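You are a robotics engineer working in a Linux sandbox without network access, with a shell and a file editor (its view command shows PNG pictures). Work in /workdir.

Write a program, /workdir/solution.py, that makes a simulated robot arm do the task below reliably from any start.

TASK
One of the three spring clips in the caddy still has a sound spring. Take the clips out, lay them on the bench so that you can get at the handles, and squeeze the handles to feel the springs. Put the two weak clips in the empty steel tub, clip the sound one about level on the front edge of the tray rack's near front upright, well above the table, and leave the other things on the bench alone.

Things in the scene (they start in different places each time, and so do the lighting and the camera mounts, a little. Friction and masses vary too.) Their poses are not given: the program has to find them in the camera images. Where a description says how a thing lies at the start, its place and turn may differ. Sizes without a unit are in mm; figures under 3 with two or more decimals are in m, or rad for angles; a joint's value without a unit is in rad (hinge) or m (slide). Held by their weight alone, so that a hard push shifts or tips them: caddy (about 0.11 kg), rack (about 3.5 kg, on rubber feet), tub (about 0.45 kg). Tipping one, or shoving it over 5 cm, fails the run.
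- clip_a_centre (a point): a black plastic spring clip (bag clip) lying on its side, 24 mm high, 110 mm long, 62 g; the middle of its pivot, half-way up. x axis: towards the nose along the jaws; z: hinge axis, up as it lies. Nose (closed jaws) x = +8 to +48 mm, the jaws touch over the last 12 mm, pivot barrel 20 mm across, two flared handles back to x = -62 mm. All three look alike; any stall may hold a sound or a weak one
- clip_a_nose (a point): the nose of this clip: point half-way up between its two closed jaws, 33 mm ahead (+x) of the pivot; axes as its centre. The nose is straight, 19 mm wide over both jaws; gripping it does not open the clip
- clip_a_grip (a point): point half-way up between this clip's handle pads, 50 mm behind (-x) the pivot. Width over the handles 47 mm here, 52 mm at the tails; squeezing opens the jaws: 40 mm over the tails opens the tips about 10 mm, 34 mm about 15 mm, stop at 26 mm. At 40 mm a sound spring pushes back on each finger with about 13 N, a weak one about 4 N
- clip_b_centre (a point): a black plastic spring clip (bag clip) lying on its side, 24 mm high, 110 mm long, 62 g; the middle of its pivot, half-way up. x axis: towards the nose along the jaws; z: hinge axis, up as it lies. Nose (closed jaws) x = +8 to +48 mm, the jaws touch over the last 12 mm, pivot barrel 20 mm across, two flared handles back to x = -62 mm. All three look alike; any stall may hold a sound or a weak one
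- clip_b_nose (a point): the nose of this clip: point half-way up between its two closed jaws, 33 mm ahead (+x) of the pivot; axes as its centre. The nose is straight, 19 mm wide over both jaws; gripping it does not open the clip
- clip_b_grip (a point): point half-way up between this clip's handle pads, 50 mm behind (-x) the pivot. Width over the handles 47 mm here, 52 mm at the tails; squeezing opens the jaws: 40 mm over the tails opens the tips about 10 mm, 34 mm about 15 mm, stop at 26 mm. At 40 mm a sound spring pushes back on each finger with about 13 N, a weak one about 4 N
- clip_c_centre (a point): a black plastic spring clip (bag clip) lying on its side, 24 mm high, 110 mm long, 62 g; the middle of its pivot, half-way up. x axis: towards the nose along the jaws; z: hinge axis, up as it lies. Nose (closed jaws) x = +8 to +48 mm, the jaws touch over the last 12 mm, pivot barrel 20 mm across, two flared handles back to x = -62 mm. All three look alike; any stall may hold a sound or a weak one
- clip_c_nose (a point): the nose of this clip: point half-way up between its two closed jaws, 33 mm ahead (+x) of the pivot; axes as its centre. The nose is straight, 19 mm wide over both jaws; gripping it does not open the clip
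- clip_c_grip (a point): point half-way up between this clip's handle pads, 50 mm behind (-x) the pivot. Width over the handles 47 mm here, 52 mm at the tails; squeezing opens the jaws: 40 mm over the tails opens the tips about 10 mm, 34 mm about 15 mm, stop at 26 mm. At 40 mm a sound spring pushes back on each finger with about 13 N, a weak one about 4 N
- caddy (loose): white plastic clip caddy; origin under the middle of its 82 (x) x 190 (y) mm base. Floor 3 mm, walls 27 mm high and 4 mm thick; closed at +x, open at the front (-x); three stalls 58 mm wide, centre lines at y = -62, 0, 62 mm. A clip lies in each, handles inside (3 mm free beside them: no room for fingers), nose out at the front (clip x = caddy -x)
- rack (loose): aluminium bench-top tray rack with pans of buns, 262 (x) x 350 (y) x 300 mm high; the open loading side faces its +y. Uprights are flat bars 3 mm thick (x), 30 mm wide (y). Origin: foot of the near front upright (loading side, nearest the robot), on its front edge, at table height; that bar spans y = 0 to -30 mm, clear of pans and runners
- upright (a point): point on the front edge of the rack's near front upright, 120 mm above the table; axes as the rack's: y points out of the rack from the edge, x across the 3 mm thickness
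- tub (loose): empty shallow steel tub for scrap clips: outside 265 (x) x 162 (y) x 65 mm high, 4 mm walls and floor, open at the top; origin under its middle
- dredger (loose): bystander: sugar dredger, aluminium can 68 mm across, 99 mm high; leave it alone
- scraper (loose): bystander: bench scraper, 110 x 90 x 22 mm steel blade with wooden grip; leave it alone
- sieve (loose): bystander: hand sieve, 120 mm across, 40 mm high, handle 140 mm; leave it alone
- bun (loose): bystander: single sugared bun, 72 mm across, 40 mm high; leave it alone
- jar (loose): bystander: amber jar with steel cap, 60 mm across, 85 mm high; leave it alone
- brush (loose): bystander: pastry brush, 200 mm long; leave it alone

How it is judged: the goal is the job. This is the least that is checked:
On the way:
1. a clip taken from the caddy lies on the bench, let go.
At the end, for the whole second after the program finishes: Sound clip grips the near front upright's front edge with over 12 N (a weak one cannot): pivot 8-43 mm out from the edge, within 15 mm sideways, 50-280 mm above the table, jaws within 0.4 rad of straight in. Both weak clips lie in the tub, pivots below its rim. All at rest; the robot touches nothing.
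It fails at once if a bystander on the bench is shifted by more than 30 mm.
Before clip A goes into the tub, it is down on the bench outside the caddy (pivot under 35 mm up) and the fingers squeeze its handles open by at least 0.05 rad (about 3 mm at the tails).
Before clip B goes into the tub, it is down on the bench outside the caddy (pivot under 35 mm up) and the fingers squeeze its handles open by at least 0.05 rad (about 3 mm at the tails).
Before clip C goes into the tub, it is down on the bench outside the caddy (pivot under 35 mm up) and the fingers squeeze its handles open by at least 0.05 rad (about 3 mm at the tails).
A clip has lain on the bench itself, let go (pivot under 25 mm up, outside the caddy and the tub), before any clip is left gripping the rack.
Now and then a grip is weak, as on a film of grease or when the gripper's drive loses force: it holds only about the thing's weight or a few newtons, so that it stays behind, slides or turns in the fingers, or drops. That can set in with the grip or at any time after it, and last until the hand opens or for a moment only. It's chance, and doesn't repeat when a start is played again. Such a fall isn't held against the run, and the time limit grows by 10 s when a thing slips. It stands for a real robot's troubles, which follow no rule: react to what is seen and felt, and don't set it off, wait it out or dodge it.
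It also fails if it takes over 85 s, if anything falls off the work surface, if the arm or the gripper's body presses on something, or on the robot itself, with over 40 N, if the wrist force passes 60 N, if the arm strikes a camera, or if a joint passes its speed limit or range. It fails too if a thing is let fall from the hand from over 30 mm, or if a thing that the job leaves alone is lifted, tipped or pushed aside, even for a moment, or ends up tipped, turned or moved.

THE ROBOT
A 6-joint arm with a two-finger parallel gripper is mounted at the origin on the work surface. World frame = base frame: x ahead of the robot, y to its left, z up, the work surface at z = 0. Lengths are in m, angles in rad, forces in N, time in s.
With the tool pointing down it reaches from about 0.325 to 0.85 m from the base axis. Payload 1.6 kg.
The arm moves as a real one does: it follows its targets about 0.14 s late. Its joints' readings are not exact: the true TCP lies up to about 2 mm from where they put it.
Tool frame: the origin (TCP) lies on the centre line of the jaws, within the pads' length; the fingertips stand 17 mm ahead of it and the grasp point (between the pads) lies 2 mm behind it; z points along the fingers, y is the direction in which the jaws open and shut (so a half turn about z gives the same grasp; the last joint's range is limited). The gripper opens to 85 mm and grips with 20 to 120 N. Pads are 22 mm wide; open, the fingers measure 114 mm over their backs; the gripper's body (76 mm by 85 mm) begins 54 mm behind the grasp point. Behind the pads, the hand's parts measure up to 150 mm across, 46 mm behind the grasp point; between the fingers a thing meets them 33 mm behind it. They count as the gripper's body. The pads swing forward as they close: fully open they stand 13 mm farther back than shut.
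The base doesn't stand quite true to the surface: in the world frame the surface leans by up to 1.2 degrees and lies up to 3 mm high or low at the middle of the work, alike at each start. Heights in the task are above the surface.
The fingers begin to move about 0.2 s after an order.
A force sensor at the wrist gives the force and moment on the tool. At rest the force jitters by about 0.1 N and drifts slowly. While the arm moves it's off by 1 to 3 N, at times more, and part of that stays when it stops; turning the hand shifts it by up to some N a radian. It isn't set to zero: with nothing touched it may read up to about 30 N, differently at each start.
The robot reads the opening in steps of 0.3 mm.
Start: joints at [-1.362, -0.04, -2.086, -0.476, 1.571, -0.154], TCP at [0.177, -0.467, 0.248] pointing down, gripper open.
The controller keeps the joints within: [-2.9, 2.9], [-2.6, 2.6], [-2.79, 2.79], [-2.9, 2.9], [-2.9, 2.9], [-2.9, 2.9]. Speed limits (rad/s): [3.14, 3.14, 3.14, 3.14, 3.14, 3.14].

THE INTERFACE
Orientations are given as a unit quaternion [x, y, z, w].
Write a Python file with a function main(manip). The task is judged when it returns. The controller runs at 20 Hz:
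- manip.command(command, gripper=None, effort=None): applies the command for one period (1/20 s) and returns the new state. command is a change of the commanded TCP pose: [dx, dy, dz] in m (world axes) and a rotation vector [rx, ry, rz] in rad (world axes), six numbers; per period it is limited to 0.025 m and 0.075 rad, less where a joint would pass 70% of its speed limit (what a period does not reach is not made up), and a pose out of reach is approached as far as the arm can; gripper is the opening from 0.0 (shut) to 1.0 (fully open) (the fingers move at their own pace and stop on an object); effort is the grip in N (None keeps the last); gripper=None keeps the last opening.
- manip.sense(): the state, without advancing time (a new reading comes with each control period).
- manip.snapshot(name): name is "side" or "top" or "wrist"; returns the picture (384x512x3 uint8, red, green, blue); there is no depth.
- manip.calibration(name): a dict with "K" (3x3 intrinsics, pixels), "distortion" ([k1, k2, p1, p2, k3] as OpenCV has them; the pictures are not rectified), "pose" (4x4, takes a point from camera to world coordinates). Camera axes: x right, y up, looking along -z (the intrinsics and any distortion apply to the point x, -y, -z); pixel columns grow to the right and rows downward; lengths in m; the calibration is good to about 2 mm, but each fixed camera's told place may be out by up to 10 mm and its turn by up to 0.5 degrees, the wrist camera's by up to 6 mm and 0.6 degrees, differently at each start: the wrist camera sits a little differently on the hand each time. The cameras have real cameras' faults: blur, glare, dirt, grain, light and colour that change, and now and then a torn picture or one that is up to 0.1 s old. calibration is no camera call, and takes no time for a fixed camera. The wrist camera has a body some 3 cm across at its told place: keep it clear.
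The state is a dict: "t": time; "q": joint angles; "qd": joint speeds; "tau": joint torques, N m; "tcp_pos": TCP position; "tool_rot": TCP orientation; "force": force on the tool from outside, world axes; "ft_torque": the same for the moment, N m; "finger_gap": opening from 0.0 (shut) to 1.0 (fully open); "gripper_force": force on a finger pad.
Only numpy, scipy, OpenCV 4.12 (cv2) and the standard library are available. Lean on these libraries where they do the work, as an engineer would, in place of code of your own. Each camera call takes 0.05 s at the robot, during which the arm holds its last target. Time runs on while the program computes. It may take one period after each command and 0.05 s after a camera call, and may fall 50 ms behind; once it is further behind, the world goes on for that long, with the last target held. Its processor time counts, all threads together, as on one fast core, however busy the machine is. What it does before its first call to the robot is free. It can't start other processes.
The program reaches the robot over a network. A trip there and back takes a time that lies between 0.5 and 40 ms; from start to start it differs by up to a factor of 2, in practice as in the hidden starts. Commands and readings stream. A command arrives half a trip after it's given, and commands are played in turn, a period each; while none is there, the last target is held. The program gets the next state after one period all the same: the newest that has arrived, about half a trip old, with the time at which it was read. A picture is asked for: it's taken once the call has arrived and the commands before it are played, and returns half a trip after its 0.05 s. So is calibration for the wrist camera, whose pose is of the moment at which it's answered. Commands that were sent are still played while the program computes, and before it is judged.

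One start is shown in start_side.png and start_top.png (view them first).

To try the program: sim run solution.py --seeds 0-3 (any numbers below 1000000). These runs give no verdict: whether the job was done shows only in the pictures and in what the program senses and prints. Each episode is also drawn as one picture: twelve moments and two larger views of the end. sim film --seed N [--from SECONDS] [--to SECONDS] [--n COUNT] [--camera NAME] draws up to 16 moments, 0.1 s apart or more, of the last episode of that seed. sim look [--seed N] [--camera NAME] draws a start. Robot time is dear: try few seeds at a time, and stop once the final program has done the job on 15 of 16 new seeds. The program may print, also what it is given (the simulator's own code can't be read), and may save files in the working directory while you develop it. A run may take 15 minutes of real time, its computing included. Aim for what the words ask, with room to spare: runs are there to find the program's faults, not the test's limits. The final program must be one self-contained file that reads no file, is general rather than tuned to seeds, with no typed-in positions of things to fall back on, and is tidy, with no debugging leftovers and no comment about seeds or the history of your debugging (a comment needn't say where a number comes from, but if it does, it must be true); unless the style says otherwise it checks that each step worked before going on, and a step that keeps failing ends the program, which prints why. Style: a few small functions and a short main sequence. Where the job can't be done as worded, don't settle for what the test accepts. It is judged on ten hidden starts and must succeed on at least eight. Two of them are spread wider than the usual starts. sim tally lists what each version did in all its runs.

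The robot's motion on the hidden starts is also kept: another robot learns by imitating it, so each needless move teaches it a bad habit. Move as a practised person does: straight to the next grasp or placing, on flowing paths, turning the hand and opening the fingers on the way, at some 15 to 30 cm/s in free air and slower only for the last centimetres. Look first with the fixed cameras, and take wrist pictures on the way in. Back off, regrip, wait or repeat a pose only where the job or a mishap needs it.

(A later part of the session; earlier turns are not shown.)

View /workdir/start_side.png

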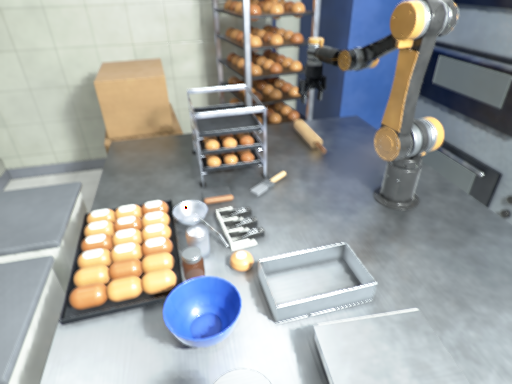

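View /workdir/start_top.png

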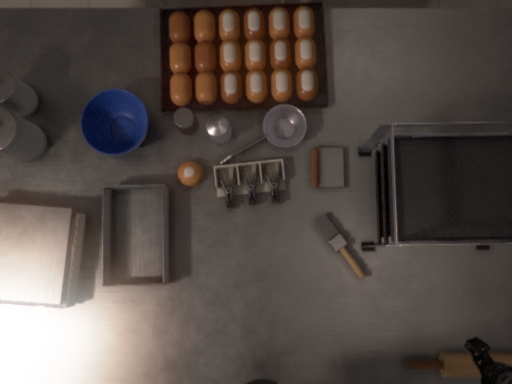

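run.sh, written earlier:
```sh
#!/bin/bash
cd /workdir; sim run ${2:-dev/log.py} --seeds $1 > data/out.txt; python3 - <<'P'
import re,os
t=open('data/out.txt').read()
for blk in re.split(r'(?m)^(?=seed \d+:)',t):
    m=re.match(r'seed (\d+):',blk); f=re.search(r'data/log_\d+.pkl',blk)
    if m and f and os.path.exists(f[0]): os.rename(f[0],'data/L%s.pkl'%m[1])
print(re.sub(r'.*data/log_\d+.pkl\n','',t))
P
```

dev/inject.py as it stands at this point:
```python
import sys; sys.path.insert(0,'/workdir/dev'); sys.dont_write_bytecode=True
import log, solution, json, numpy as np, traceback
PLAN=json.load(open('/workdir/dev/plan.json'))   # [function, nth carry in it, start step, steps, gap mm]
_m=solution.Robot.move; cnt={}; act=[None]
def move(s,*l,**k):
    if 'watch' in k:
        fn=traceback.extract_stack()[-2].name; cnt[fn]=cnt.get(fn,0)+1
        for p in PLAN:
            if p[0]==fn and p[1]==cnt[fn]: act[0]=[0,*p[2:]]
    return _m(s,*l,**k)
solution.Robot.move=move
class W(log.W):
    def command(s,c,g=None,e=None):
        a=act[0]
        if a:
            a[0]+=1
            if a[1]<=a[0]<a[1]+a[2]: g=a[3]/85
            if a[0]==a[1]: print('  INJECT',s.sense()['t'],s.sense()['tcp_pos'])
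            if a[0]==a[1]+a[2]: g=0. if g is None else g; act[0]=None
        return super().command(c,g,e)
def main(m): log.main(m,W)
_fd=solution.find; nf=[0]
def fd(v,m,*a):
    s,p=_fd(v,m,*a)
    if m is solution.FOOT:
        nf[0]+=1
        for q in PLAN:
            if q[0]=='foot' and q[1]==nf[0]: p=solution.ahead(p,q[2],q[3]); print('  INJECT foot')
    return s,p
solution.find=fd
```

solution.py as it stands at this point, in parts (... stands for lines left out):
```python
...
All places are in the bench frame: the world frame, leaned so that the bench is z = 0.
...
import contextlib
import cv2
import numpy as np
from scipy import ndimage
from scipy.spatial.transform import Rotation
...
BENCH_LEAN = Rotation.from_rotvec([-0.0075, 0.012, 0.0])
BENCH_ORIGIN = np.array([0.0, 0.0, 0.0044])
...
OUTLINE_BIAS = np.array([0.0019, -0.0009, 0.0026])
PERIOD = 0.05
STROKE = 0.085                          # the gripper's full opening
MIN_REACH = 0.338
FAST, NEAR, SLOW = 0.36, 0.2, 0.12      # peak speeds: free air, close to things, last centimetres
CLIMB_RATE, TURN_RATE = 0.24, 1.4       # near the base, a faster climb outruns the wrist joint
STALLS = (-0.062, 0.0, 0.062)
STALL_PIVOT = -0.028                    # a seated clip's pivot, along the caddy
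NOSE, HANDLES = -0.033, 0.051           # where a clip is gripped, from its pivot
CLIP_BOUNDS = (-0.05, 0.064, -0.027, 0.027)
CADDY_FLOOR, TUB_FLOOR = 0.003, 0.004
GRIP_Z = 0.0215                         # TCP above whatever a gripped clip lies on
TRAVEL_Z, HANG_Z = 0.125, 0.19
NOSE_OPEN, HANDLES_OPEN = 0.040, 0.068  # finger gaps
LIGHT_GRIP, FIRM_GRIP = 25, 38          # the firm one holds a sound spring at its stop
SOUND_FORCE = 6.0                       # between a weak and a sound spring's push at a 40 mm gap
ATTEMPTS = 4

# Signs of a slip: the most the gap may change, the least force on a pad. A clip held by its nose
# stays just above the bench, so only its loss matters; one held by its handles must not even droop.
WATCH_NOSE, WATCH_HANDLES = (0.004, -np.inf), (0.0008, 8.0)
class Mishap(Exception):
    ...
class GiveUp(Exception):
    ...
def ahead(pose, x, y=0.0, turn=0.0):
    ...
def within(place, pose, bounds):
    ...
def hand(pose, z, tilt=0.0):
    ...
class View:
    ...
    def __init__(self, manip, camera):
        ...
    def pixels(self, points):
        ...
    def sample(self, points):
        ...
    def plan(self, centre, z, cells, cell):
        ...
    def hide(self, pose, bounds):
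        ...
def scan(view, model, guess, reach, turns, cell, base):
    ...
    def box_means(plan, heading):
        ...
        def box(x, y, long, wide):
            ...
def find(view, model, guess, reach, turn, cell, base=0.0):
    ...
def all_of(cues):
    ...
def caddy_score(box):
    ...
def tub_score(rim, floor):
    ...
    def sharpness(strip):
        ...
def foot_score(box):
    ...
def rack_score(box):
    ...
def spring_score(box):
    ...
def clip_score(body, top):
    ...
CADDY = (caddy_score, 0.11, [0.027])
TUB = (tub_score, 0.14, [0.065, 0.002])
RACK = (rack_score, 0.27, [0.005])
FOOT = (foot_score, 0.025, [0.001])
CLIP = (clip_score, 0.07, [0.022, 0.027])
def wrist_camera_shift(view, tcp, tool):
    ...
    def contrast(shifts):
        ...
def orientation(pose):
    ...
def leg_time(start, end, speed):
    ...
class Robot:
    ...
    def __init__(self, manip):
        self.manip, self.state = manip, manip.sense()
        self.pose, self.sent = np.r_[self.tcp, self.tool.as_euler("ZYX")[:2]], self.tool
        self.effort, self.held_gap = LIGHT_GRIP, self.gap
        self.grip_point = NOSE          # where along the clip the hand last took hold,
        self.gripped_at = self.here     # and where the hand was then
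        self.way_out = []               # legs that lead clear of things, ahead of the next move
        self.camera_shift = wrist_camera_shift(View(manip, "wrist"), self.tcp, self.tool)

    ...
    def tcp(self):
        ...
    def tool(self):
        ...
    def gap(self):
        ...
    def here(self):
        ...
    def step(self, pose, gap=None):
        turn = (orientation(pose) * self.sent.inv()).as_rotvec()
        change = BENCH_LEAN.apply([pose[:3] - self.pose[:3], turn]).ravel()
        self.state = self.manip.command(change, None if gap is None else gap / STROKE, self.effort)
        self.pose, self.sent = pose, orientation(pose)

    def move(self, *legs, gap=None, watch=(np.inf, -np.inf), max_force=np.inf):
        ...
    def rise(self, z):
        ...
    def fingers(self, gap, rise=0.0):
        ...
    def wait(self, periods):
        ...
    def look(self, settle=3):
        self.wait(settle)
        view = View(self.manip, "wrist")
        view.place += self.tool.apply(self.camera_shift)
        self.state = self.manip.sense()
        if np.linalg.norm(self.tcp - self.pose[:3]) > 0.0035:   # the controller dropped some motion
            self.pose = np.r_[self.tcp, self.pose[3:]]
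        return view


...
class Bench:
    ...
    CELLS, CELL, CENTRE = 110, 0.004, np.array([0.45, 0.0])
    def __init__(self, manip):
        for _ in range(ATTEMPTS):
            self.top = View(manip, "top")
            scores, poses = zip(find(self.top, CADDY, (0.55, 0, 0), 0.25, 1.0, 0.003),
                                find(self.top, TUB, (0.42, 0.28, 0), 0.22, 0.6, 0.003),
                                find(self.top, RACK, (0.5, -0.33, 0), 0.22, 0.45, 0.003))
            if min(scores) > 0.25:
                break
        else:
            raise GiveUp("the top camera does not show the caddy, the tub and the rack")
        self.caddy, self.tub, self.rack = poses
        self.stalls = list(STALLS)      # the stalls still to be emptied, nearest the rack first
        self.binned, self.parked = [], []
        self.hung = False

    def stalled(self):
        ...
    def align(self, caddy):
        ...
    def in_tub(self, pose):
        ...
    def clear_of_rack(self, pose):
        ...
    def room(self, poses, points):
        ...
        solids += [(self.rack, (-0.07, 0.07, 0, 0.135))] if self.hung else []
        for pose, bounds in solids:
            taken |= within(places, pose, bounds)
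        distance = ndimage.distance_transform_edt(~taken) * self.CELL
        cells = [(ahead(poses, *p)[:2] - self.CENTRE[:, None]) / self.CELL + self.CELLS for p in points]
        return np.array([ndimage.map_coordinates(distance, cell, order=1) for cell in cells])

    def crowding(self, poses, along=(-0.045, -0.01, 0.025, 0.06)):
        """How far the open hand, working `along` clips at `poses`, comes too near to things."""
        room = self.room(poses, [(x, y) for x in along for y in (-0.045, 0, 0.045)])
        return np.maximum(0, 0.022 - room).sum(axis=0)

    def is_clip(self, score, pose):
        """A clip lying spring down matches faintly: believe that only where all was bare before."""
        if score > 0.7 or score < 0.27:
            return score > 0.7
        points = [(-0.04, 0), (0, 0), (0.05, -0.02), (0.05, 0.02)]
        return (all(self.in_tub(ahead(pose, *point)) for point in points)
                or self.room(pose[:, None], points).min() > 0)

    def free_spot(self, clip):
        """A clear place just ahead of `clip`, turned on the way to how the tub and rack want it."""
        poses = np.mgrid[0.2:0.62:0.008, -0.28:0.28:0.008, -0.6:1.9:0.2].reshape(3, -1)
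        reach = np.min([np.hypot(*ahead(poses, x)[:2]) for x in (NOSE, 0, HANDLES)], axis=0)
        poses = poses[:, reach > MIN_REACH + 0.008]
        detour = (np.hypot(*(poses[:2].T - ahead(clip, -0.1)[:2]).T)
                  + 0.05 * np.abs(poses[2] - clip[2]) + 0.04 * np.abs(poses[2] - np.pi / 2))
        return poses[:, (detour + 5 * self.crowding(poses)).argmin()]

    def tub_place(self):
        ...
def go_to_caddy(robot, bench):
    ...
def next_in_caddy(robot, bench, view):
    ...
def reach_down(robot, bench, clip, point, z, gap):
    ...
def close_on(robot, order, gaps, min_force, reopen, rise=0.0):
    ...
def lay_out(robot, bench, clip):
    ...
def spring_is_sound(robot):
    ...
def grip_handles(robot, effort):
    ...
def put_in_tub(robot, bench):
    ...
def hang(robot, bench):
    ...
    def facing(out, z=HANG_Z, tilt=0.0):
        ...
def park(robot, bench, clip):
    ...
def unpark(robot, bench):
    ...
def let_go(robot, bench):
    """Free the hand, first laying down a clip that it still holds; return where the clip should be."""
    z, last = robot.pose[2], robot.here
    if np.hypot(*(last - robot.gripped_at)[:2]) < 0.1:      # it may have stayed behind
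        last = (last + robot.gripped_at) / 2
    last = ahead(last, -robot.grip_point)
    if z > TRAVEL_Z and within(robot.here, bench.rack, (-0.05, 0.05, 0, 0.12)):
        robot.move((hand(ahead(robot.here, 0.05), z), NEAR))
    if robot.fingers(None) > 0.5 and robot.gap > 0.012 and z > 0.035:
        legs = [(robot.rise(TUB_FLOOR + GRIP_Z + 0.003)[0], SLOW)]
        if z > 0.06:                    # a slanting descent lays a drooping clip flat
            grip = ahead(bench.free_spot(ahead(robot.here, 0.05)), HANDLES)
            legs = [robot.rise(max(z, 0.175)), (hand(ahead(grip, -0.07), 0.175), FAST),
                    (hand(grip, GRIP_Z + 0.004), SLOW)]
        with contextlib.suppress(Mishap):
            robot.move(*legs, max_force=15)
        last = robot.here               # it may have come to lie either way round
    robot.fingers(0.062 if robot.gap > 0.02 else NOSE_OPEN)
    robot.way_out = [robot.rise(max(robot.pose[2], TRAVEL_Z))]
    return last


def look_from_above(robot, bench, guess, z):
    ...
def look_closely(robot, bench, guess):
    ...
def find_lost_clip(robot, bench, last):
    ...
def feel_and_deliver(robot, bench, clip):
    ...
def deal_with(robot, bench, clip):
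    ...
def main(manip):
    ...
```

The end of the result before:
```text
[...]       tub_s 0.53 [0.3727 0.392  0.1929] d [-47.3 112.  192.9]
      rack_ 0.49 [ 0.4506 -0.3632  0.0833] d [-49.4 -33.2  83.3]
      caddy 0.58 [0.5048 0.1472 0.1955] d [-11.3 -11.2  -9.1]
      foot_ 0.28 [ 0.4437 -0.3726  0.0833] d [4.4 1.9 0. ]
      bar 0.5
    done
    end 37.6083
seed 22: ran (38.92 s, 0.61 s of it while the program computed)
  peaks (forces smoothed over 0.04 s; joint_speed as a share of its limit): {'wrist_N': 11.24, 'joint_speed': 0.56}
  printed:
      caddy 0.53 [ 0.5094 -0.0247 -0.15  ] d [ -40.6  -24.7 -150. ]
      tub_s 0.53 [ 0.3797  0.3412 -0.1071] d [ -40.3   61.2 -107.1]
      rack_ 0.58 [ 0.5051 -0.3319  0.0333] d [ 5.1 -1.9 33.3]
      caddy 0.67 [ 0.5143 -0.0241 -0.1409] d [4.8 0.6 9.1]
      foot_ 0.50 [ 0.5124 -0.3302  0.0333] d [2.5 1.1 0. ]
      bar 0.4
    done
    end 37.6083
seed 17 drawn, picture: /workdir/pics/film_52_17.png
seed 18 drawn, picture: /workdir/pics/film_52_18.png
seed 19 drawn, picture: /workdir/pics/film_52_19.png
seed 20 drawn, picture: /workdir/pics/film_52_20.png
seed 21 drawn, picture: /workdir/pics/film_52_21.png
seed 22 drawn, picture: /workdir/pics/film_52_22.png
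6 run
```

```bash
cd /workdir; python3 - <<'E'
s=open('solution.py').read()
def rep(a,b,n=1):
    global s
    assert s.count(a)==n,(a,s.count(a)); s=s.replace(a,b)
rep("points = [(-0.04, 0), (0, 0), (0.05, -0.02), (0.05, 0.02)]","points = [(-0.01, 0), (0.02, 0), (0.05, -0.02), (0.05, 0.02)]")
rep("def crowding(self, poses, along=(-0.045, -0.01, 0.025, 0.06)):","def crowding(self, poses, along):")
rep("def free_spot(self, clip):","def free_spot(self, clip, along=(-0.045, -0.01, 0.025, 0.06)):")
rep('''"""A clear place just ahead of `clip`, turned on the way to how the tub and rack want it."""''','''"""A clear place just ahead of `clip`; if it must be turned, then as the tub and rack need it."""''')
rep("+ 0.05 * np.abs(poses[2] - clip[2]) + 0.04 *","+ 0.07 * np.abs(poses[2] - clip[2]) + 0.03 *")
rep("self.crowding(poses))","self.crowding(poses, along))")
rep("grip = ahead(bench.free_spot(ahead(robot.here, 0.05)), HANDLES)","spot = bench.free_spot(ahead(robot.here, 0.05), along=np.linspace(-0.045, 0.15, 6))\n            grip = ahead(spot, HANDLES)")
rep("NOSE_OPEN, HANDLES_OPEN = 0.040,","NOSE_OPEN, HANDLES_OPEN = 0.037,")
rep("if min(scores) > 0.25:","if min(scores) > 0.2:")
rep('''        if np.linalg.norm(self.tcp - self.pose[:3]) > 0.0035:   # the controller dropped some motion
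            self.pose = np.r_[self.tcp, self.pose[3:]]
''','''        if np.linalg.norm(self.tcp - self.pose[:3]) > 0.0035:   # the controller dropped some motion
            self.pose = np.r_[self.tcp, self.pose[3:]]
        if (self.tool * self.sent.inv()).magnitude() > 0.02:
            self.sent = self.tool
''')
rep("self.effort, self.held_gap = LIGHT_GRIP, self.gap","self.effort, self.ordered_gap, self.held_gap = LIGHT_GRIP, STROKE, self.gap")
rep("        self.state = self.manip.command(change, None if gap is None else gap / STROKE, self.effort)\n","        self.ordered_gap = self.ordered_gap if gap is None else gap\n        self.state = self.manip.command(change, self.ordered_gap / STROKE, self.effort)\n")
rep("    if robot.fingers(None) > 0.5 and robot.gap > 0.012 and z > 0.035:","    robot.fingers(robot.ordered_gap)\n    if robot.ordered_gap == 0 and robot.gap > 0.012 and z > 0.035:")
open('solution.py','w').write(s)
E
sed -i 's/g=0. if g is None else g; //' dev/inject.py; cat solution.py; awk 'length>104' solution.py
```

```bash
cd /workdir; dev/run.sh 15 dev/inject.py; python3 - <<'E'
import cv2,numpy as np
I=[cv2.imread('/workdir/pics/film_52_%d.png'%i)[675:,600:] for i in range(17,23)]
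cv2.imwrite('/workdir/data/m1.png',np.vstack([np.hstack([np.clip(a*(110/np.median(a)),0,255).astype(np.uint8) for a in I[r:r+3]]) for r in (0,3)]))
E
```

View /workdir/data/m1.png

```text
"""Feel three spring clips, bin the two weak ones and clip the sound one on the tray rack.

All places are in the bench frame: the world frame, leaned so that the bench is z = 0.
A thing's pose is (x, y, heading); a clip's is that of its pivot, heading from nose to handles.
The hand's pose is (x, y, z, heading, tilt), heading towards the wrist camera's side.
"""
import contextlib

import cv2
import numpy as np
from scipy import ndimage
from scipy.spatial.transform import Rotation

cv2.setNumThreads(1)

# The bench in the world frame, measured by touching it with the fingertips.
BENCH_LEAN = Rotation.from_rotvec([-0.0075, 0.012, 0.0])
BENCH_ORIGIN = np.array([0.0, 0.0, 0.0044])

# What the fit to the pads' outline gives on average, over many camera mountings.
OUTLINE_BIAS = np.array([0.0019, -0.0009, 0.0026])

PERIOD = 0.05
STROKE = 0.085                          # the gripper's full opening
MIN_REACH = 0.338
FAST, NEAR, SLOW = 0.36, 0.2, 0.12      # peak speeds: free air, close to things, last centimetres
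CLIMB_RATE, TURN_RATE = 0.24, 1.4       # near the base, a faster climb outruns the wrist joint

STALLS = (-0.062, 0.0, 0.062)
STALL_PIVOT = -0.028                    # a seated clip's pivot, along the caddy
NOSE, HANDLES = -0.033, 0.051           # where a clip is gripped, from its pivot
CLIP_BOUNDS = (-0.05, 0.064, -0.027, 0.027)
CADDY_FLOOR, TUB_FLOOR = 0.003, 0.004
GRIP_Z = 0.0215                         # TCP above whatever a gripped clip lies on
TRAVEL_Z, HANG_Z = 0.125, 0.19
NOSE_OPEN, HANDLES_OPEN = 0.037, 0.068  # finger gaps
LIGHT_GRIP, FIRM_GRIP = 25, 38          # the firm one holds a sound spring at its stop
SOUND_FORCE = 6.0                       # between a weak and a sound spring's push at a 40 mm gap
ATTEMPTS = 4

# Signs of a slip: the most the gap may change, the least force on a pad. A clip held by its nose
# stays just above the bench, so only its loss matters; one held by its handles must not even droop.
WATCH_NOSE, WATCH_HANDLES = (0.004, -np.inf), (0.0008, 8.0)


class Mishap(Exception):
    """A step did not work; the clip has to be found and gripped again."""


class GiveUp(Exception):
    """The job cannot go on."""


def ahead(pose, x, y=0.0, turn=0.0):
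    """The pose that lies at (x, y, turn) in the frame of `pose`."""
    c, s = np.cos(pose[2]), np.sin(pose[2])
    return np.array([pose[0] + c * x - s * y, pose[1] + s * x + c * y, pose[2] + turn])


def within(place, pose, bounds):
    """Whether `place` lies inside the bounds (x0, x1, y0, y1) in the frame of `pose`."""
    x, y, _ = ahead((0, 0, -pose[2]), place[0] - pose[0], place[1] - pose[1], 0 * place[0])
    return (bounds[0] < x) & (x < bounds[1]) & (bounds[2] < y) & (y < bounds[3])


def hand(pose, z, tilt=0.0):
    """The hand pose over `pose`, its heading kept within the last joint's range."""
    bearing = np.arctan2(pose[1], pose[0]) - 0.2
    twist = (pose[2] - bearing + np.pi) % (2 * np.pi) - np.pi
    return np.array([pose[0], pose[1], z, bearing + np.clip(twist, -2.8, 2.8), tilt])


# ---------------------------------------------------------------- seeing

class View:
    """The median of a few pictures, as log brightness, with the camera's place."""

    def __init__(self, manip, camera):
        grey = [cv2.cvtColor(manip.snapshot(camera), cv2.COLOR_RGB2GRAY) for _ in range(3)]
        self.light = np.log(np.sort(grey, axis=0)[1].astype(np.float32) + 8)
        self.blank = float(np.median(self.light[::4, ::4]))
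        told = manip.calibration(camera)
        self.K, self.k1 = np.asarray(told["K"]), told["distortion"][0]
        pose = np.asarray(told["pose"])
        self.axes = BENCH_LEAN.inv().as_matrix() @ pose[:3, :3] * [1, -1, -1]
        self.place = BENCH_LEAN.inv().apply(pose[:3, 3] - BENCH_ORIGIN)

    def pixels(self, points):
        rays = ((points - self.place) @ self.axes).astype(np.float32)
        x, y = rays[..., 0] / rays[..., 2], rays[..., 1] / rays[..., 2]
        bend = 1 + self.k1 * (x * x + y * y)
        return [np.float32(self.K[i, i] * bend * w + self.K[i, 2]) for i, w in enumerate((x, y))]

    def sample(self, points):
        """Brightness at which a 2-D array of points in space is seen."""
        return cv2.remap(self.light, *self.pixels(points), cv2.INTER_LINEAR, borderValue=self.blank)

    def plan(self, centre, z, cells, cell):
        """The plane at height z as seen from straight above: rows along x, columns along y."""
        steps = np.arange(-cells, cells + 1) * cell
        x, y = np.meshgrid(centre[0] + steps, centre[1] + steps, indexing="ij")
        return self.sample(np.dstack([x, y, np.full_like(x, z)]))

    def hide(self, pose, bounds):
        """Paint out a known thing, so that a search for a lost clip passes it over."""
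        corners = [(*ahead(pose, x, y)[:2], 0.02) for x in bounds[:2] for y in bounds[2:]]
        outline = cv2.convexHull(np.int32(self.pixels(np.array(corners))).T.copy())
        cv2.fillConvexPoly(self.light, outline, self.blank)


def scan(view, model, guess, reach, turns, cell, base):
    """Score a model on a grid of poses round `guess`; return the best score and pose."""
    score, radius, heights = model
    n, rim = int(reach / cell), int(radius / cell) + 2
    plans = [view.plan(guess, base + z, n + rim, cell) for z in heights]

    def box_means(plan, heading):
        turn = cv2.getRotationMatrix2D((n + rim, n + rim), -np.degrees(heading), 1)
        sums = cv2.integral(cv2.warpAffine(plan, turn, plan.shape, borderMode=cv2.BORDER_REPLICATE))

        def box(x, y, long, wide):
            """Mean brightness of a box in the thing's frame, for every place of the thing."""
            rows, cols = (max(1, round(size / cell)) for size in (long, wide))
            i, j = rim + round(x / cell - (rows - 1) / 2), rim + round(y / cell - (cols - 1) / 2)
            a, b, c, d = (sums[p:p + 2 * n + 1, q:q + 2 * n + 1]
                          for p in (i, i + rows) for q in (j, j + cols))
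            return np.float32(a - b - c + d) / (rows * cols)
        return box

    best = (-np.inf, None)
    for heading in guess[2] + turns:
        scores = score(*(box_means(plan, heading) for plan in plans))
        peak = np.unravel_index(scores.argmax(), scores.shape)
        if scores[peak] > best[0]:
            best = scores[peak], ahead((*guess[:2], heading), *(np.array(peak) - n) * cell)
    return best


def find(view, model, guess, reach, turn, cell, base=0.0):
    """Coarse, then fine search for a thing within `reach` and `turn` of a guess."""
    step = 1.5 * cell / model[1]
    count = int(turn / step)
    _, pose = scan(view, model, guess, reach, np.arange(-count, count + 1) * step, cell, base)
    fine = np.linspace(-step, step, 7) if count else np.zeros(1)
    return scan(view, model, pose, 2 * cell, fine, cell / 3, base)


def all_of(cues):
    """A score that is high only if every cue is there."""
    return (np.min(cues, axis=0) + np.mean(cues, axis=0)) / 2


def caddy_score(box):
    """White walls, brighter than what lies on either side, and three dark noses."""
    walls = [box(0.011, y, 0.046, 0.004)
             - np.maximum(box(0.011, y - 0.006, 0.046, 0.004), box(0.011, y + 0.006, 0.046, 0.004))
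             for y in (-0.093, -0.031, 0.031, 0.093)]
    walls += [box(0.039, y, 0.004, 0.09)
              - np.maximum(box(0.033, y, 0.004, 0.09), box(0.045, y, 0.004, 0.09))
              for y in (-0.045, 0.045)]
    noses = [box(-0.06, y + 0.028, 0.024, 0.012) - box(-0.06, y, 0.024, 0.016) for y in STALLS]
    return np.mean(walls, axis=0) + 0.3 * np.minimum(all_of(noses), 0.5)


def tub_score(rim, floor):
    """A sharp rim all round, and a dark line on the visible side of each long wall's foot."""
    def sharpness(strip):
        b = np.array([strip(0.003 * k) for k in range(-2, 3)])
        return np.sqrt(np.clip((2 * b[1:-1] - b[:-2] - b[2:]).max(axis=0), 0, 0.3))

    sides = [np.mean([sharpness(lambda d: rim(x, y + d, 0.08, 0.003)) for x in (-0.085, 0, 0.085)], 0)
             for y in (-0.079, 0.079)]
    ends = [np.mean([sharpness(lambda d: rim(x + d, y, 0.003, 0.07)) for y in (-0.038, 0.038)], 0)
            for x in (-0.1305, 0.1305)]
    feet = [floor(x, y + 0.009, 0.11, 0.006) + floor(x, y - 0.015, 0.11, 0.009)
            - 2 * floor(x, y, 0.11, 0.006) for x in (-0.058, 0.058) for y in (-0.083, 0.075)]
    return all_of(sides + ends) + 0.5 * all_of(np.clip(feet, 0, 0.35))


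def foot_score(box):
    """The black rubber foot, on both sides of the upright and darker than the bench round it."""
    sides = [np.minimum(box(s * 0.017, -0.008, 0.006, 0.016), box(s * 0.007, 0.007, 0.008, 0.006))
             - box(s * 0.007, -0.008, 0.008, 0.018) for s in (-1, 1)]
    return all_of(sides)


def rack_score(box):
    """Both front feet, with clear bench round them and dark pans behind."""
    near = np.min([box(-0.018, -0.010, 0.006, 0.02), box(0.026, -0.002, 0.02, 0.012),
                   box(0, 0.009, 0.024, 0.008)], axis=0) - box(-0.007, -0.014, 0.008, 0.026)
    far = np.minimum(box(0.253, 0.010, 0.012, 0.008), box(0.232, -0.006, 0.02, 0.016)) \
        - box(0.253, -0.014, 0.010, 0.026)
    pans = [box(x, -0.005, 0.05, 0.03) - box(x, -0.12, 0.05, 0.10) for x in (0.07, 0.13, 0.19)]
    return all_of([near, far, np.minimum(np.min(pans, axis=0), 0.4)])


def spring_score(box):
    """The bright coil round a clip's dark pivot pin, and its legs along the handles and jaws."""
    around = np.linspace(0, 2 * np.pi, 8, endpoint=False)
    ring = [box(0.0058 * np.cos(a), 0.0058 * np.sin(a), 0.003, 0.003) for a in around]
    coil = all_of(ring) - box(0, 0, 0.003, 0.003)
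    legs = [2 * box(x, s * y, 0.005, 0.002) - box(x, s * (y - 0.004), 0.005, 0.002)
            - box(x, s * (y + 0.004), 0.005, 0.002)
            for s in (-1, 1) for x, y in ((0.015, 0.0105), (0.021, 0.0125), (0.027, 0.0145))]
    slot = box(-0.018, -0.005, 0.012, 0.003) + box(-0.018, 0.005, 0.012, 0.003) \
        - 2 * box(-0.018, 0, 0.012, 0.003)
    lines = np.clip(0.5 * np.mean(legs, axis=0) + 0.25 * slot, 0, None)
    return np.clip(4 * coil - 0.6, 0, 1) * (coil + lines)


def clip_score(body, top):
    """A dark nose and two dark flared handles with bench round them; the spring if that side is up."""
    nose = [body(-0.03, s * 0.020, 0.03, 0.008) - body(-0.03, s * 0.004, 0.03, 0.008) for s in (-1, 1)]
    tip = body(-0.056, 0, 0.008, 0.016) - body(-0.040, 0, 0.010, 0.016)
    handles = [np.mean([body(x, s * (y + out), 0.01, 0.005) - body(x, s * y, 0.01, 0.005)
                        for x, y in ((0.036, 0.0175), (0.046, 0.0195), (0.056, 0.022))], axis=0)
               for s in (-1, 1) for out in (-0.016, 0.016)]
    cues = np.minimum(nose + [tip] + handles, 0.5)
    mean = cues.mean(axis=0)
    return (2 * cues.min(axis=0) + mean) / 3 + np.clip(spring_score(top), 0, 5 * np.maximum(mean, 0))


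# A model: its score, the radius within which its boxes lie, the heights of the planes it looks at.
CADDY = (caddy_score, 0.11, [0.027])
TUB = (tub_score, 0.14, [0.065, 0.002])
RACK = (rack_score, 0.27, [0.005])
FOOT = (foot_score, 0.025, [0.001])
CLIP = (clip_score, 0.07, [0.022, 0.027])


def wrist_camera_shift(view, tcp, tool):
    """How far the wrist camera sits from its told place (tool frame), from the open pads' outline."""
    run = np.linspace(0, 1, 12)[:, None]
    edges = [((-0.008, s * 0.0425, 0.004), (0.009, s * 0.0425, 0.004), (0, -s, 0)) for s in (-1, 1)]
    edges += [((0.011, s * 0.043, 0.004), (0.011, s * 0.047, 0.004), (1, 0, 0)) for s in (-1, 1)]
    edges += [((-0.011, 0.0425, 0.0), (-0.011, 0.0425, -0.025), (-1, 0, 0))]
    line = np.vstack([np.array(a) + run * np.subtract(b, a) for a, b, _ in edges])
    outward = 0.001 * np.repeat([edge[2] for edge in edges], len(run), axis=0)
    outside, inside = tcp + tool.apply(line + outward), tcp + tool.apply(line - outward)

    def contrast(shifts):
        moved = tool.apply(shifts)[:, None]
        return (np.exp(view.sample(outside - moved)) - np.exp(view.sample(inside - moved))).mean(axis=1)

    grid = np.mgrid[-8:9, -8:9, -8:9].reshape(3, -1).T * 0.001
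    coarse = grid[contrast(grid).argmax()]
    fine = coarse + grid / 5
    return fine[contrast(fine).argmax()] - OUTLINE_BIAS


# ---------------------------------------------------------------- moving

def orientation(pose):
    return Rotation.from_euler("ZYX", [pose[3], pose[4], np.pi])


def leg_time(start, end, speed):
    """How long a leg takes within its peak speed and the speeds that the joints can follow."""
    way = end - start
    swing = np.arctan2(end[1], end[0]) - np.arctan2(start[1], start[0])
    times = (np.linalg.norm(way[:3]) / speed, abs(way[2]) / CLIMB_RATE,
             np.linalg.norm(way[3:]) / TURN_RATE, abs(way[3] - swing) / 1.8)
    return max(0.35, np.pi / 2 * max(times))


class Robot:
    """Smooth moves, finger moves and wrist pictures; keeps the commanded hand pose."""

    def __init__(self, manip):
        self.manip, self.state = manip, manip.sense()
        self.pose, self.sent = np.r_[self.tcp, self.tool.as_euler("ZYX")[:2]], self.tool
        self.effort, self.ordered_gap, self.held_gap = LIGHT_GRIP, STROKE, self.gap
        self.grip_point = NOSE          # where along the clip the hand last took hold,
        self.gripped_at = self.here     # and where the hand was then
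        self.way_out = []               # legs that lead clear of things, ahead of the next move
        self.camera_shift = wrist_camera_shift(View(manip, "wrist"), self.tcp, self.tool)

    @property
    def tcp(self):
        return BENCH_LEAN.inv().apply(self.state["tcp_pos"] - BENCH_ORIGIN)

    @property
    def tool(self):
        return BENCH_LEAN.inv() * Rotation.from_quat(self.state["tool_rot"])

    @property
    def gap(self):
        return self.state["finger_gap"] * STROKE

    @property
    def here(self):
        return self.pose[[0, 1, 3]]

    def step(self, pose, gap=None):
        turn = (orientation(pose) * self.sent.inv()).as_rotvec()
        change = BENCH_LEAN.apply([pose[:3] - self.pose[:3], turn]).ravel()
        self.ordered_gap = self.ordered_gap if gap is None else gap
        self.state = self.manip.command(change, self.ordered_gap / STROKE, self.effort)
        self.pose, self.sent = pose, orientation(pose)

    def move(self, *legs, gap=None, watch=(np.inf, -np.inf), max_force=np.inf):
        """Flow through legs of (pose, peak speed), each starting before the last has ended.

        `gap` is ordered once the way out is over. A slip, as `watch` defines it, or a force
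        beyond `max_force` stops the move with a Mishap.
        """
        leaving, legs, self.way_out = len(self.way_out), self.way_out + list(legs), []
        poses = np.array([self.pose] + [pose for pose, _ in legs])
        spans = np.array([leg_time(start, *leg) for start, leg in zip(poses, legs)])
        begins = np.r_[0, np.cumsum(spans[:-1] - 0.42 * np.minimum(spans[:-1], spans[1:]))]
        rest, troubled = self.state["force"], 0
< truncated lines 312-354 >
...self.tcp, self.pose[3:]]
        if (self.tool * self.sent.inv()).magnitude() > 0.02:
            self.sent = self.tool
        return view


# ---------------------------------------------------------------- the bench

class Bench:
    """Where the caddy, the tub, the rack and the clips are, and where there is room to lay a clip."""
    CELLS, CELL, CENTRE = 110, 0.004, np.array([0.45, 0.0])

    def __init__(self, manip):
        for _ in range(ATTEMPTS):
            self.top = View(manip, "top")
            scores, poses = zip(find(self.top, CADDY, (0.55, 0, 0), 0.25, 1.0, 0.003),
                                find(self.top, TUB, (0.42, 0.28, 0), 0.22, 0.6, 0.003),
                                find(self.top, RACK, (0.5, -0.33, 0), 0.22, 0.45, 0.003))
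            if min(scores) > 0.2:
                break
        else:
            raise GiveUp("the top camera does not show the caddy, the tub and the rack")
        self.caddy, self.tub, self.rack = poses
        self.stalls = list(STALLS)      # the stalls still to be emptied, nearest the rack first
        self.binned, self.parked = [], []
        self.hung = False

    def stalled(self):
        return [ahead(self.caddy, STALL_PIVOT, y) for y in self.stalls]

    def align(self, caddy):
        """Take the top camera's error from where the wrist camera sees the caddy."""
        error = np.r_[(caddy - self.caddy)[:2], 0]
        self.top.place += error
        self.caddy, self.tub, self.rack = caddy, self.tub + error, self.rack + error

    def in_tub(self, pose):
        return within(pose, self.tub, (-0.128, 0.128, -0.077, 0.077))

    def clear_of_rack(self, pose):
        """`pose`, moved out from the rack's front as far as a hand hovering there needs."""
        out = 0.19 if self.hung else 0.1
        while within(pose, self.rack, (-0.1, 0.36, -0.45, out)):
            pose = np.r_[ahead((*pose[:2], self.rack[2]), 0, 0.01)[:2], pose[2]]
        return pose

    def room(self, poses, points):
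        """The distance from `points` on clips at `poses` (3 x n) to the nearest other thing."""
        plan = self.top.plan(self.CENTRE, 0.01, self.CELLS, self.CELL)
        taken = ndimage.binary_opening(ndimage.gaussian_gradient_magnitude(plan, 1.2) > 0.035)
        places = (np.indices(plan.shape) - self.CELLS) * self.CELL + self.CENTRE[:, None, None]
        solids = [(self.caddy, (-0.08, 0.045, -0.1, 0.1)), (self.tub, (-0.15, 0.15, -0.1, 0.1)),
                  (self.rack, (-0.04, 0.3, -0.35, 0.04))]
        solids += [(clip, CLIP_BOUNDS) for clip in self.parked]
        solids += [(self.rack, (-0.07, 0.07, 0, 0.135))] if self.hung else []
        for pose, bounds in solids:
            taken |= within(places, pose, bounds)
        distance = ndimage.distance_transform_edt(~taken) * self.CELL
        cells = [(ahead(poses, *p)[:2] - self.CENTRE[:, None]) / self.CELL + self.CELLS for p in points]
        return np.array([ndimage.map_coordinates(distance, cell, order=1) for cell in cells])

    def crowding(self, poses, along):
        """How far the open hand, working `along` clips at `poses`, comes too near to things."""
        room = self.room(poses, [(x, y) for x in along for y in (-0.045, 0, 0.045)])
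        return np.maximum(0, 0.022 - room).sum(axis=0)

    def is_clip(self, score, pose):
        """A clip lying spring down matches faintly: believe that only where all was bare before."""
        if score > 0.7 or score < 0.27:
            return score > 0.7
        points = [(-0.01, 0), (0.02, 0), (0.05, -0.02), (0.05, 0.02)]
        return (all(self.in_tub(ahead(pose, *point)) for point in points)
                or self.room(pose[:, None], points).min() > 0)

    def free_spot(self, clip, along=(-0.045, -0.01, 0.025, 0.06)):
        """A clear place just ahead of `clip`; if it must be turned, then as the tub and rack need it."""
        poses = np.mgrid[0.2:0.62:0.008, -0.28:0.28:0.008, -0.6:1.9:0.2].reshape(3, -1)
        reach = np.min([np.hypot(*ahead(poses, x)[:2]) for x in (NOSE, 0, HANDLES)], axis=0)
        poses = poses[:, reach > MIN_REACH + 0.008]
        detour = (np.hypot(*(poses[:2].T - ahead(clip, -0.1)[:2]).T)
                  + 0.07 * np.abs(poses[2] - clip[2]) + 0.03 * np.abs(poses[2] - np.pi / 2))
        return poses[:, (detour + 5 * self.crowding(poses, along)).argmin()]

    def tub_place(self):
        """Across the tub, in the half that is farther from the clips already in it."""
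        places = [ahead(self.tub, x, -0.011, np.pi / 2) for x in (0.048, -0.048)]
        return max(places, key=lambda p: sum(np.hypot(*(p - c)[:2]) for c in self.binned))


# ---------------------------------------------------------------- the steps

def go_to_caddy(robot, bench):
    """Go round the rack's near corner to the caddy, and return the view down on it."""
    start, corner = robot.pose, bench.rack[:2]
    goal = hand(ahead(bench.caddy, -0.065, 0.6 * STALLS[0]), TRAVEL_Z)
    way = np.r_[(goal - start)[:2], 0, (goal - start)[3:]]
    via = start + way * np.clip((corner - start[:2]) @ way[:2] / (way[:2] @ way[:2]), 0.3, 0.75)
    away = via[:2] - corner
    via[:2] = corner + away * max(1, 0.15 / np.linalg.norm(away))
    robot.move((via, FAST), (goal, FAST), gap=NOSE_OPEN)
    for _ in range(ATTEMPTS):
        view = robot.look()
        score, caddy = find(view, CADDY, bench.caddy, 0.035, 0.1, 0.002)
        if score > 0.2:
            bench.align(caddy)
            return view
    raise GiveUp("the wrist camera does not show the caddy")


def next_in_caddy(robot, bench, view):
    """Return the next stall's clip; without a `view` of it, take one on the way in."""
    seated = ahead(bench.caddy, STALL_PIVOT, bench.stalls.pop(0))
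    if view is None:
        robot.move((hand(ahead(seated, NOSE), TRAVEL_Z), FAST), gap=NOSE_OPEN)
        view = robot.look()
    score, clip = find(view, CLIP, seated, 0.025, 0.3, 0.0015, CADDY_FLOOR)
    return clip if score > 0.45 else find_lost_clip(robot, bench, seated)


def reach_down(robot, bench, clip, point, z, gap):
    """Bring the open fingers down round the clip, at `point` along it."""
    grip = ahead(clip, point)
    if within(grip, bench.rack, (-0.055, 0.32, -0.4, 0.055)):
        raise GiveUp("a clip lies too close to the rack to be gripped")
    robot.grip_point, robot.gripped_at = point, grip
    robot.move((hand(grip, z + 0.04), FAST), (hand(grip, z), SLOW), gap=gap, max_force=10)


def close_on(robot, order, gaps, min_force, reopen, rise=0.0):
    """Close the fingers and return the pad force; a grip that feels wrong is taken once more."""
    for _ in range(2):
        force = robot.fingers(order, rise)
        if gaps[0] < robot.gap < gaps[1] and force > min_force:
            return force
        felt = f"the grip feels wrong: {force:.1f} N at {1000 * robot.gap:.0f} mm"
        robot.fingers(reopen, -rise)
    raise Mishap(felt)


def lay_out(robot, bench, clip):
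    """Draw a clip out by its nose and lay it on clear bench; return where it is seen to lie."""
    spot = bench.free_spot(clip)
    nose, there, z = ahead(clip, NOSE), ahead(spot, NOSE), CADDY_FLOOR + GRIP_Z
    pull = 0.06 if within(ahead(clip, HANDLES), bench.caddy, (-0.04, 0.04, -0.1, 0.1)) else 0.0
    robot.effort = LIGHT_GRIP
    reach_down(robot, bench, clip, NOSE, z, NOSE_OPEN)
    close_on(robot, 0.0, (0.014, 0.022), LIGHT_GRIP / 2, NOSE_OPEN)
    robot.move((hand(ahead(nose, -pull), z + 0.03), NEAR), (hand(there, z + 0.03), FAST),
               (hand(there, GRIP_Z + 0.001), SLOW), watch=WATCH_NOSE)
    robot.fingers(HANDLES_OPEN)
    score, clip = find(robot.look(0), CLIP, spot, 0.015, 0.15, 0.0015)
    if score < 0.2 or not within(clip, spot, (-0.016, 0.016, -0.007, 0.007)):
        raise Mishap("the clip does not lie where it was put")
    return np.r_[clip[:2], spot[2]]


def spring_is_sound(robot):
    robot.effort, robot.grip_point, robot.gripped_at = FIRM_GRIP, HANDLES, robot.here
    force = close_on(robot, 0.040, (0.038, 0.042), 0.7, HANDLES_OPEN, rise=0.002)
    print(f"the spring pushes back with {force:.1f} N")
    return force > SOUND_FORCE


def grip_handles(robot, effort):
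    """Squeeze on to the stop, where the handles lie flat against the pads."""
    robot.effort = effort
    close_on(robot, 0.0, (0.020, 0.030), effort / 2, HANDLES_OPEN, rise=0.003)


def put_in_tub(robot, bench):
    place = bench.tub_place()
    grip = ahead(place, HANDLES)
    grip_handles(robot, LIGHT_GRIP)
    robot.move(robot.rise(TRAVEL_Z), (hand(grip, TRAVEL_Z), FAST),
               (hand(grip, TUB_FLOOR + GRIP_Z + 0.005), NEAR), watch=WATCH_HANDLES, max_force=15)
    robot.fingers(0.062)
    robot.way_out = [robot.rise(TRAVEL_Z)]
    bench.binned.append(place)


def hang(robot, bench):
    """Carry the open clip to the upright, nose up so that the camera sees the foot, and let it bite."""
    def facing(out, z=HANG_Z, tilt=0.0):
        return hand(ahead(bench.rack, 0, out, np.pi / 2), z, tilt)

    grip_handles(robot, FIRM_GRIP)
    robot.move(robot.rise(0.1), (facing(0.128, tilt=0.5), FAST), watch=WATCH_HANDLES)
    score, foot = find(robot.look(), FOOT, bench.rack, 0.016, 0, 0.0015)
    if score > 0.1:
        bench.rack = foot
    robot.move((facing(0.115), NEAR), (facing(0.075), 0.08), watch=WATCH_HANDLES, max_force=8)
    if robot.fingers(0.049) > 3.5:      # only a bar in the jaws stops the handles short of this gap
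        robot.fingers(0.0)
        raise Mishap("the jaws did not close on the upright")
    robot.fingers(HANDLES_OPEN)
    robot.way_out = [(facing(0.125, HANG_Z + 0.015), NEAR)]
    bench.hung = True


def park(robot, bench, clip):
    """Leave the sound clip lying for now: on the upright it would hang in the hand's way."""
    robot.fingers(HANDLES_OPEN)
    robot.way_out = [robot.rise(TRAVEL_Z)]
    bench.parked.append(clip)


def unpark(robot, bench):
    left = bench.parked.pop()
    clip = look_closely(robot, bench, left)
    return find_lost_clip(robot, bench, left) if clip is None else clip


# ---------------------------------------------------------------- after a mishap

def let_go(robot, bench):
    """Free the hand, first laying down a clip that it still holds; return where the clip should be."""
    z, last = robot.pose[2], robot.here
    if np.hypot(*(last - robot.gripped_at)[:2]) < 0.1:      # it may have stayed behind
        last = (last + robot.gripped_at) / 2
    last = ahead(last, -robot.grip_point)
    if z > TRAVEL_Z and within(robot.here, bench.rack, (-0.05, 0.05, 0, 0.12)):
        robot.move((hand(ahead(robot.here, 0.05), z), NEAR))
    robot.fingers(robot.ordered_gap)
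    if robot.ordered_gap == 0 and robot.gap > 0.012 and z > 0.035:
        legs = [(robot.rise(TUB_FLOOR + GRIP_Z + 0.003)[0], SLOW)]
        if z > 0.06:                    # a slanting descent lays a drooping clip flat
            spot = bench.free_spot(ahead(robot.here, 0.05), along=np.linspace(-0.045, 0.15, 6))
            grip = ahead(spot, HANDLES)
            legs = [robot.rise(max(z, 0.175)), (hand(ahead(grip, -0.07), 0.175), FAST),
                    (hand(grip, GRIP_Z + 0.004), SLOW)]
        with contextlib.suppress(Mishap):
            robot.move(*legs, max_force=15)
        last = robot.here               # it may have come to lie either way round
    robot.fingers(0.062 if robot.gap > 0.02 else NOSE_OPEN)
    robot.way_out = [robot.rise(max(robot.pose[2], TRAVEL_Z))]
    return last


def look_from_above(robot, bench, guess, z):
    """Hover so that `guess` is in full view; the clips that are accounted for are painted out."""
    above = ahead(guess, np.interp(z, (TRAVEL_Z, 0.3), (-0.035, -0.01)))
    robot.move((hand(bench.clear_of_rack(above), z), FAST), gap=HANDLES_OPEN)
    view = robot.look()
    for other in bench.stalled() + bench.binned + bench.parked:
        view.hide(other, CLIP_BOUNDS)
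    return view


def look_closely(robot, bench, guess):
    """Return the pose of a loose clip that should lie at `guess`, or None if it is not there."""
    view = look_from_above(robot, bench, guess, TRAVEL_Z)
    score, clip = find(view, CLIP, guess, 0.015, 0.3, 0.0015)
    return clip if bench.is_clip(score, clip) else None


def find_lost_clip(robot, bench, last):
    """Search round the place where a clip last was: from close by, then from higher up."""
    for shift, z, reach in ((0, 0.17, 0.07), (0, 0.3, 0.18), (0.13, 0.3, 0.18), (-0.13, 0.3, 0.18)):
        view = look_from_above(robot, bench, ahead(last, shift), z)
        view.light[215:, :240] = view.light[215:, 345:] = view.light[320:] = view.blank  # the hand
        if z > 0.2:
            view.hide(bench.caddy, (-0.045, 0.045, -0.1, 0.1))
        for _ in range(3):
            score, clip = find(view, CLIP, ahead(last, shift), reach, np.pi, 0.0025)
            if score < 0.27:
                break
            seen = look_closely(robot, bench, clip) if bench.is_clip(score, clip) else None
            if seen is not None:
                return seen
            view.hide(clip, (-0.05, 0, -0.012, 0.012))
    raise GiveUp("a clip was lost and cannot be found")


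# ---------------------------------------------------------------- the job

def feel_and_deliver(robot, bench, clip):
    if bench.crowding(clip[:, None], along=(0.04, 0.06))[0] > 0.025:
        clip = lay_out(robot, bench, clip)
        robot.move((hand(ahead(clip, HANDLES), GRIP_Z), NEAR))
    else:
        reach_down(robot, bench, clip, HANDLES, GRIP_Z, HANDLES_OPEN)
    if not spring_is_sound(robot):
        put_in_tub(robot, bench)
    elif bench.hung or bench.parked:
        raise GiveUp("a second spring feels sound")
    elif any(within(ahead(c, NOSE), bench.rack, (-0.2, 0.2, 0, 0.21)) for c in bench.stalled()):
        park(robot, bench, clip)
    else:
        hang(robot, bench)


def deal_with(robot, bench, clip):
    """See one clip through, starting again from wherever a mishap leaves it."""
    for attempts_left in reversed(range(ATTEMPTS)):
        try:
            return feel_and_deliver(robot, bench, clip)
        except Mishap as mishap:
            print("mishap:", mishap)
        last = let_go(robot, bench)
        if not attempts_left:
            raise GiveUp("one clip went wrong again and again")
        clip = find_lost_clip(robot, bench, last)
        if bench.in_tub(clip):
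            return bench.binned.append(clip)


def main(manip):
    try:
        bench, robot = Bench(manip), Robot(manip)
        view = go_to_caddy(robot, bench)
        while bench.stalls:
            deal_with(robot, bench, next_in_caddy(robot, bench, view))
            view = None
        if bench.parked:
            deal_with(robot, bench, unpark(robot, bench))
        if robot.way_out:
            robot.move()
        robot.wait(4)
        print("done" if bench.hung else "no spring felt sound")
    except GiveUp as reason:
        print("giving up:", reason)
        """A clear place just ahead of `clip`; if it must be turned, then as the tub and rack need it."""
```

```text
seed 15: ran (80.06 s, 1.46 s of it while the program computed)
  peaks (forces smoothed over 0.04 s; joint_speed as a share of its limit): {'wrist_N': 14.56, 'joint_speed': 0.49}
  printed:
      caddy 0.47 [ 0.6093 -0.0079 -0.5182] d [  59.3   -7.9 -518.2]
      tub_s 0.54 [0.4066 0.3671 0.1179] d [-13.4  87.1 117.9]
      rack_ 0.59 [ 0.4442 -0.3338  0.0833] d [-55.8  -3.8  83.3]
      caddy 0.59 [ 0.6073 -0.0113 -0.5091] d [-2.  -3.5  9.1]
      clip_ 1.53 [ 0.5518 -0.0513 -0.5305] d [ -0.9   0.5 -21.4]
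      clip_ 1.21 [ 0.4238  0.0155 -0.4   ] d [-0.2 -0.5  0. ]
    the spring pushes back with 2.6 N
      INJECT 8.6833 [ 0.4715 -0.0042  0.0713]
    mishap: the clip slipped
      clip_ 0.50 [0.4987 0.1188 3.9071] d [  39.1   42.2 3107.1]
      clip_ 0.50 [0.5036 0.1253 3.875 ] d [  4.9   6.5 -32.1]
    the spring pushes back with 2.8 N
      clip_ 1.87 [ 0.5843  0.0044 -0.6055] d [  1.4   2.1 -96.4]
      clip_ 1.35 [ 0.4563  0.0804 -0.6107] d [  0.3   0.4 -10.7]
    the spring pushes back with 10.6 N
      foot_ 0.47 [ 0.4446 -0.3415  0.0833] d [ 2.4 -4.3  0. ]
      INJECT foot
      bar 8.0
    mishap: the jaws did not close on the upright
      clip_ 0.69 [ 0.3524 -0.1055  1.6   ] d [  1.8 -52.5   0. ]
      clip_ 1.61 [ 0.3534 -0.106   1.5893] d [  1.   -0.5 -10.7]
    the spring pushes back with 11.1 N
      foot_ -0.00 [ 0.4552 -0.3236  0.0833] d [ 13.5 -16.9   0. ]
      bar 8.0
    mishap: the jaws did not close on the upright
      clip_ 0.75 [ 0.352  -0.103   1.5821] d [  1.5 -50.  -17.9]
      clip_ 1.57 [ 0.3525 -0.1035  1.5714] d [  0.5  -0.5 -10.7]
    the spring pushes back with 11.1 N
      foot_ -0.01 [ 0.4552 -0.3236  0.0833] d [ 13.5 -16.9   0. ]
      bar 8.0
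    mishap: the jaws did not close on the upright
      clip_ 0.73 [ 0.352  -0.103   1.5821] d [  1.5 -50.  -17.9]
      clip_ 1.58 [ 0.3525 -0.104   1.5714] d [  0.5  -1.  -10.7]
    the spring pushes back with 11.1 N
      foot_ -0.00 [ 0.4552 -0.3236  0.0833] d [ 13.5 -16.9   0. ]
      bar 8.0
    mishap: the jaws did not close on the upright
    giving up: one clip went wrong again and again
    end 78.6917
seed 15 drawn, picture: /workdir/pics/film_53_15.png
1 run
```

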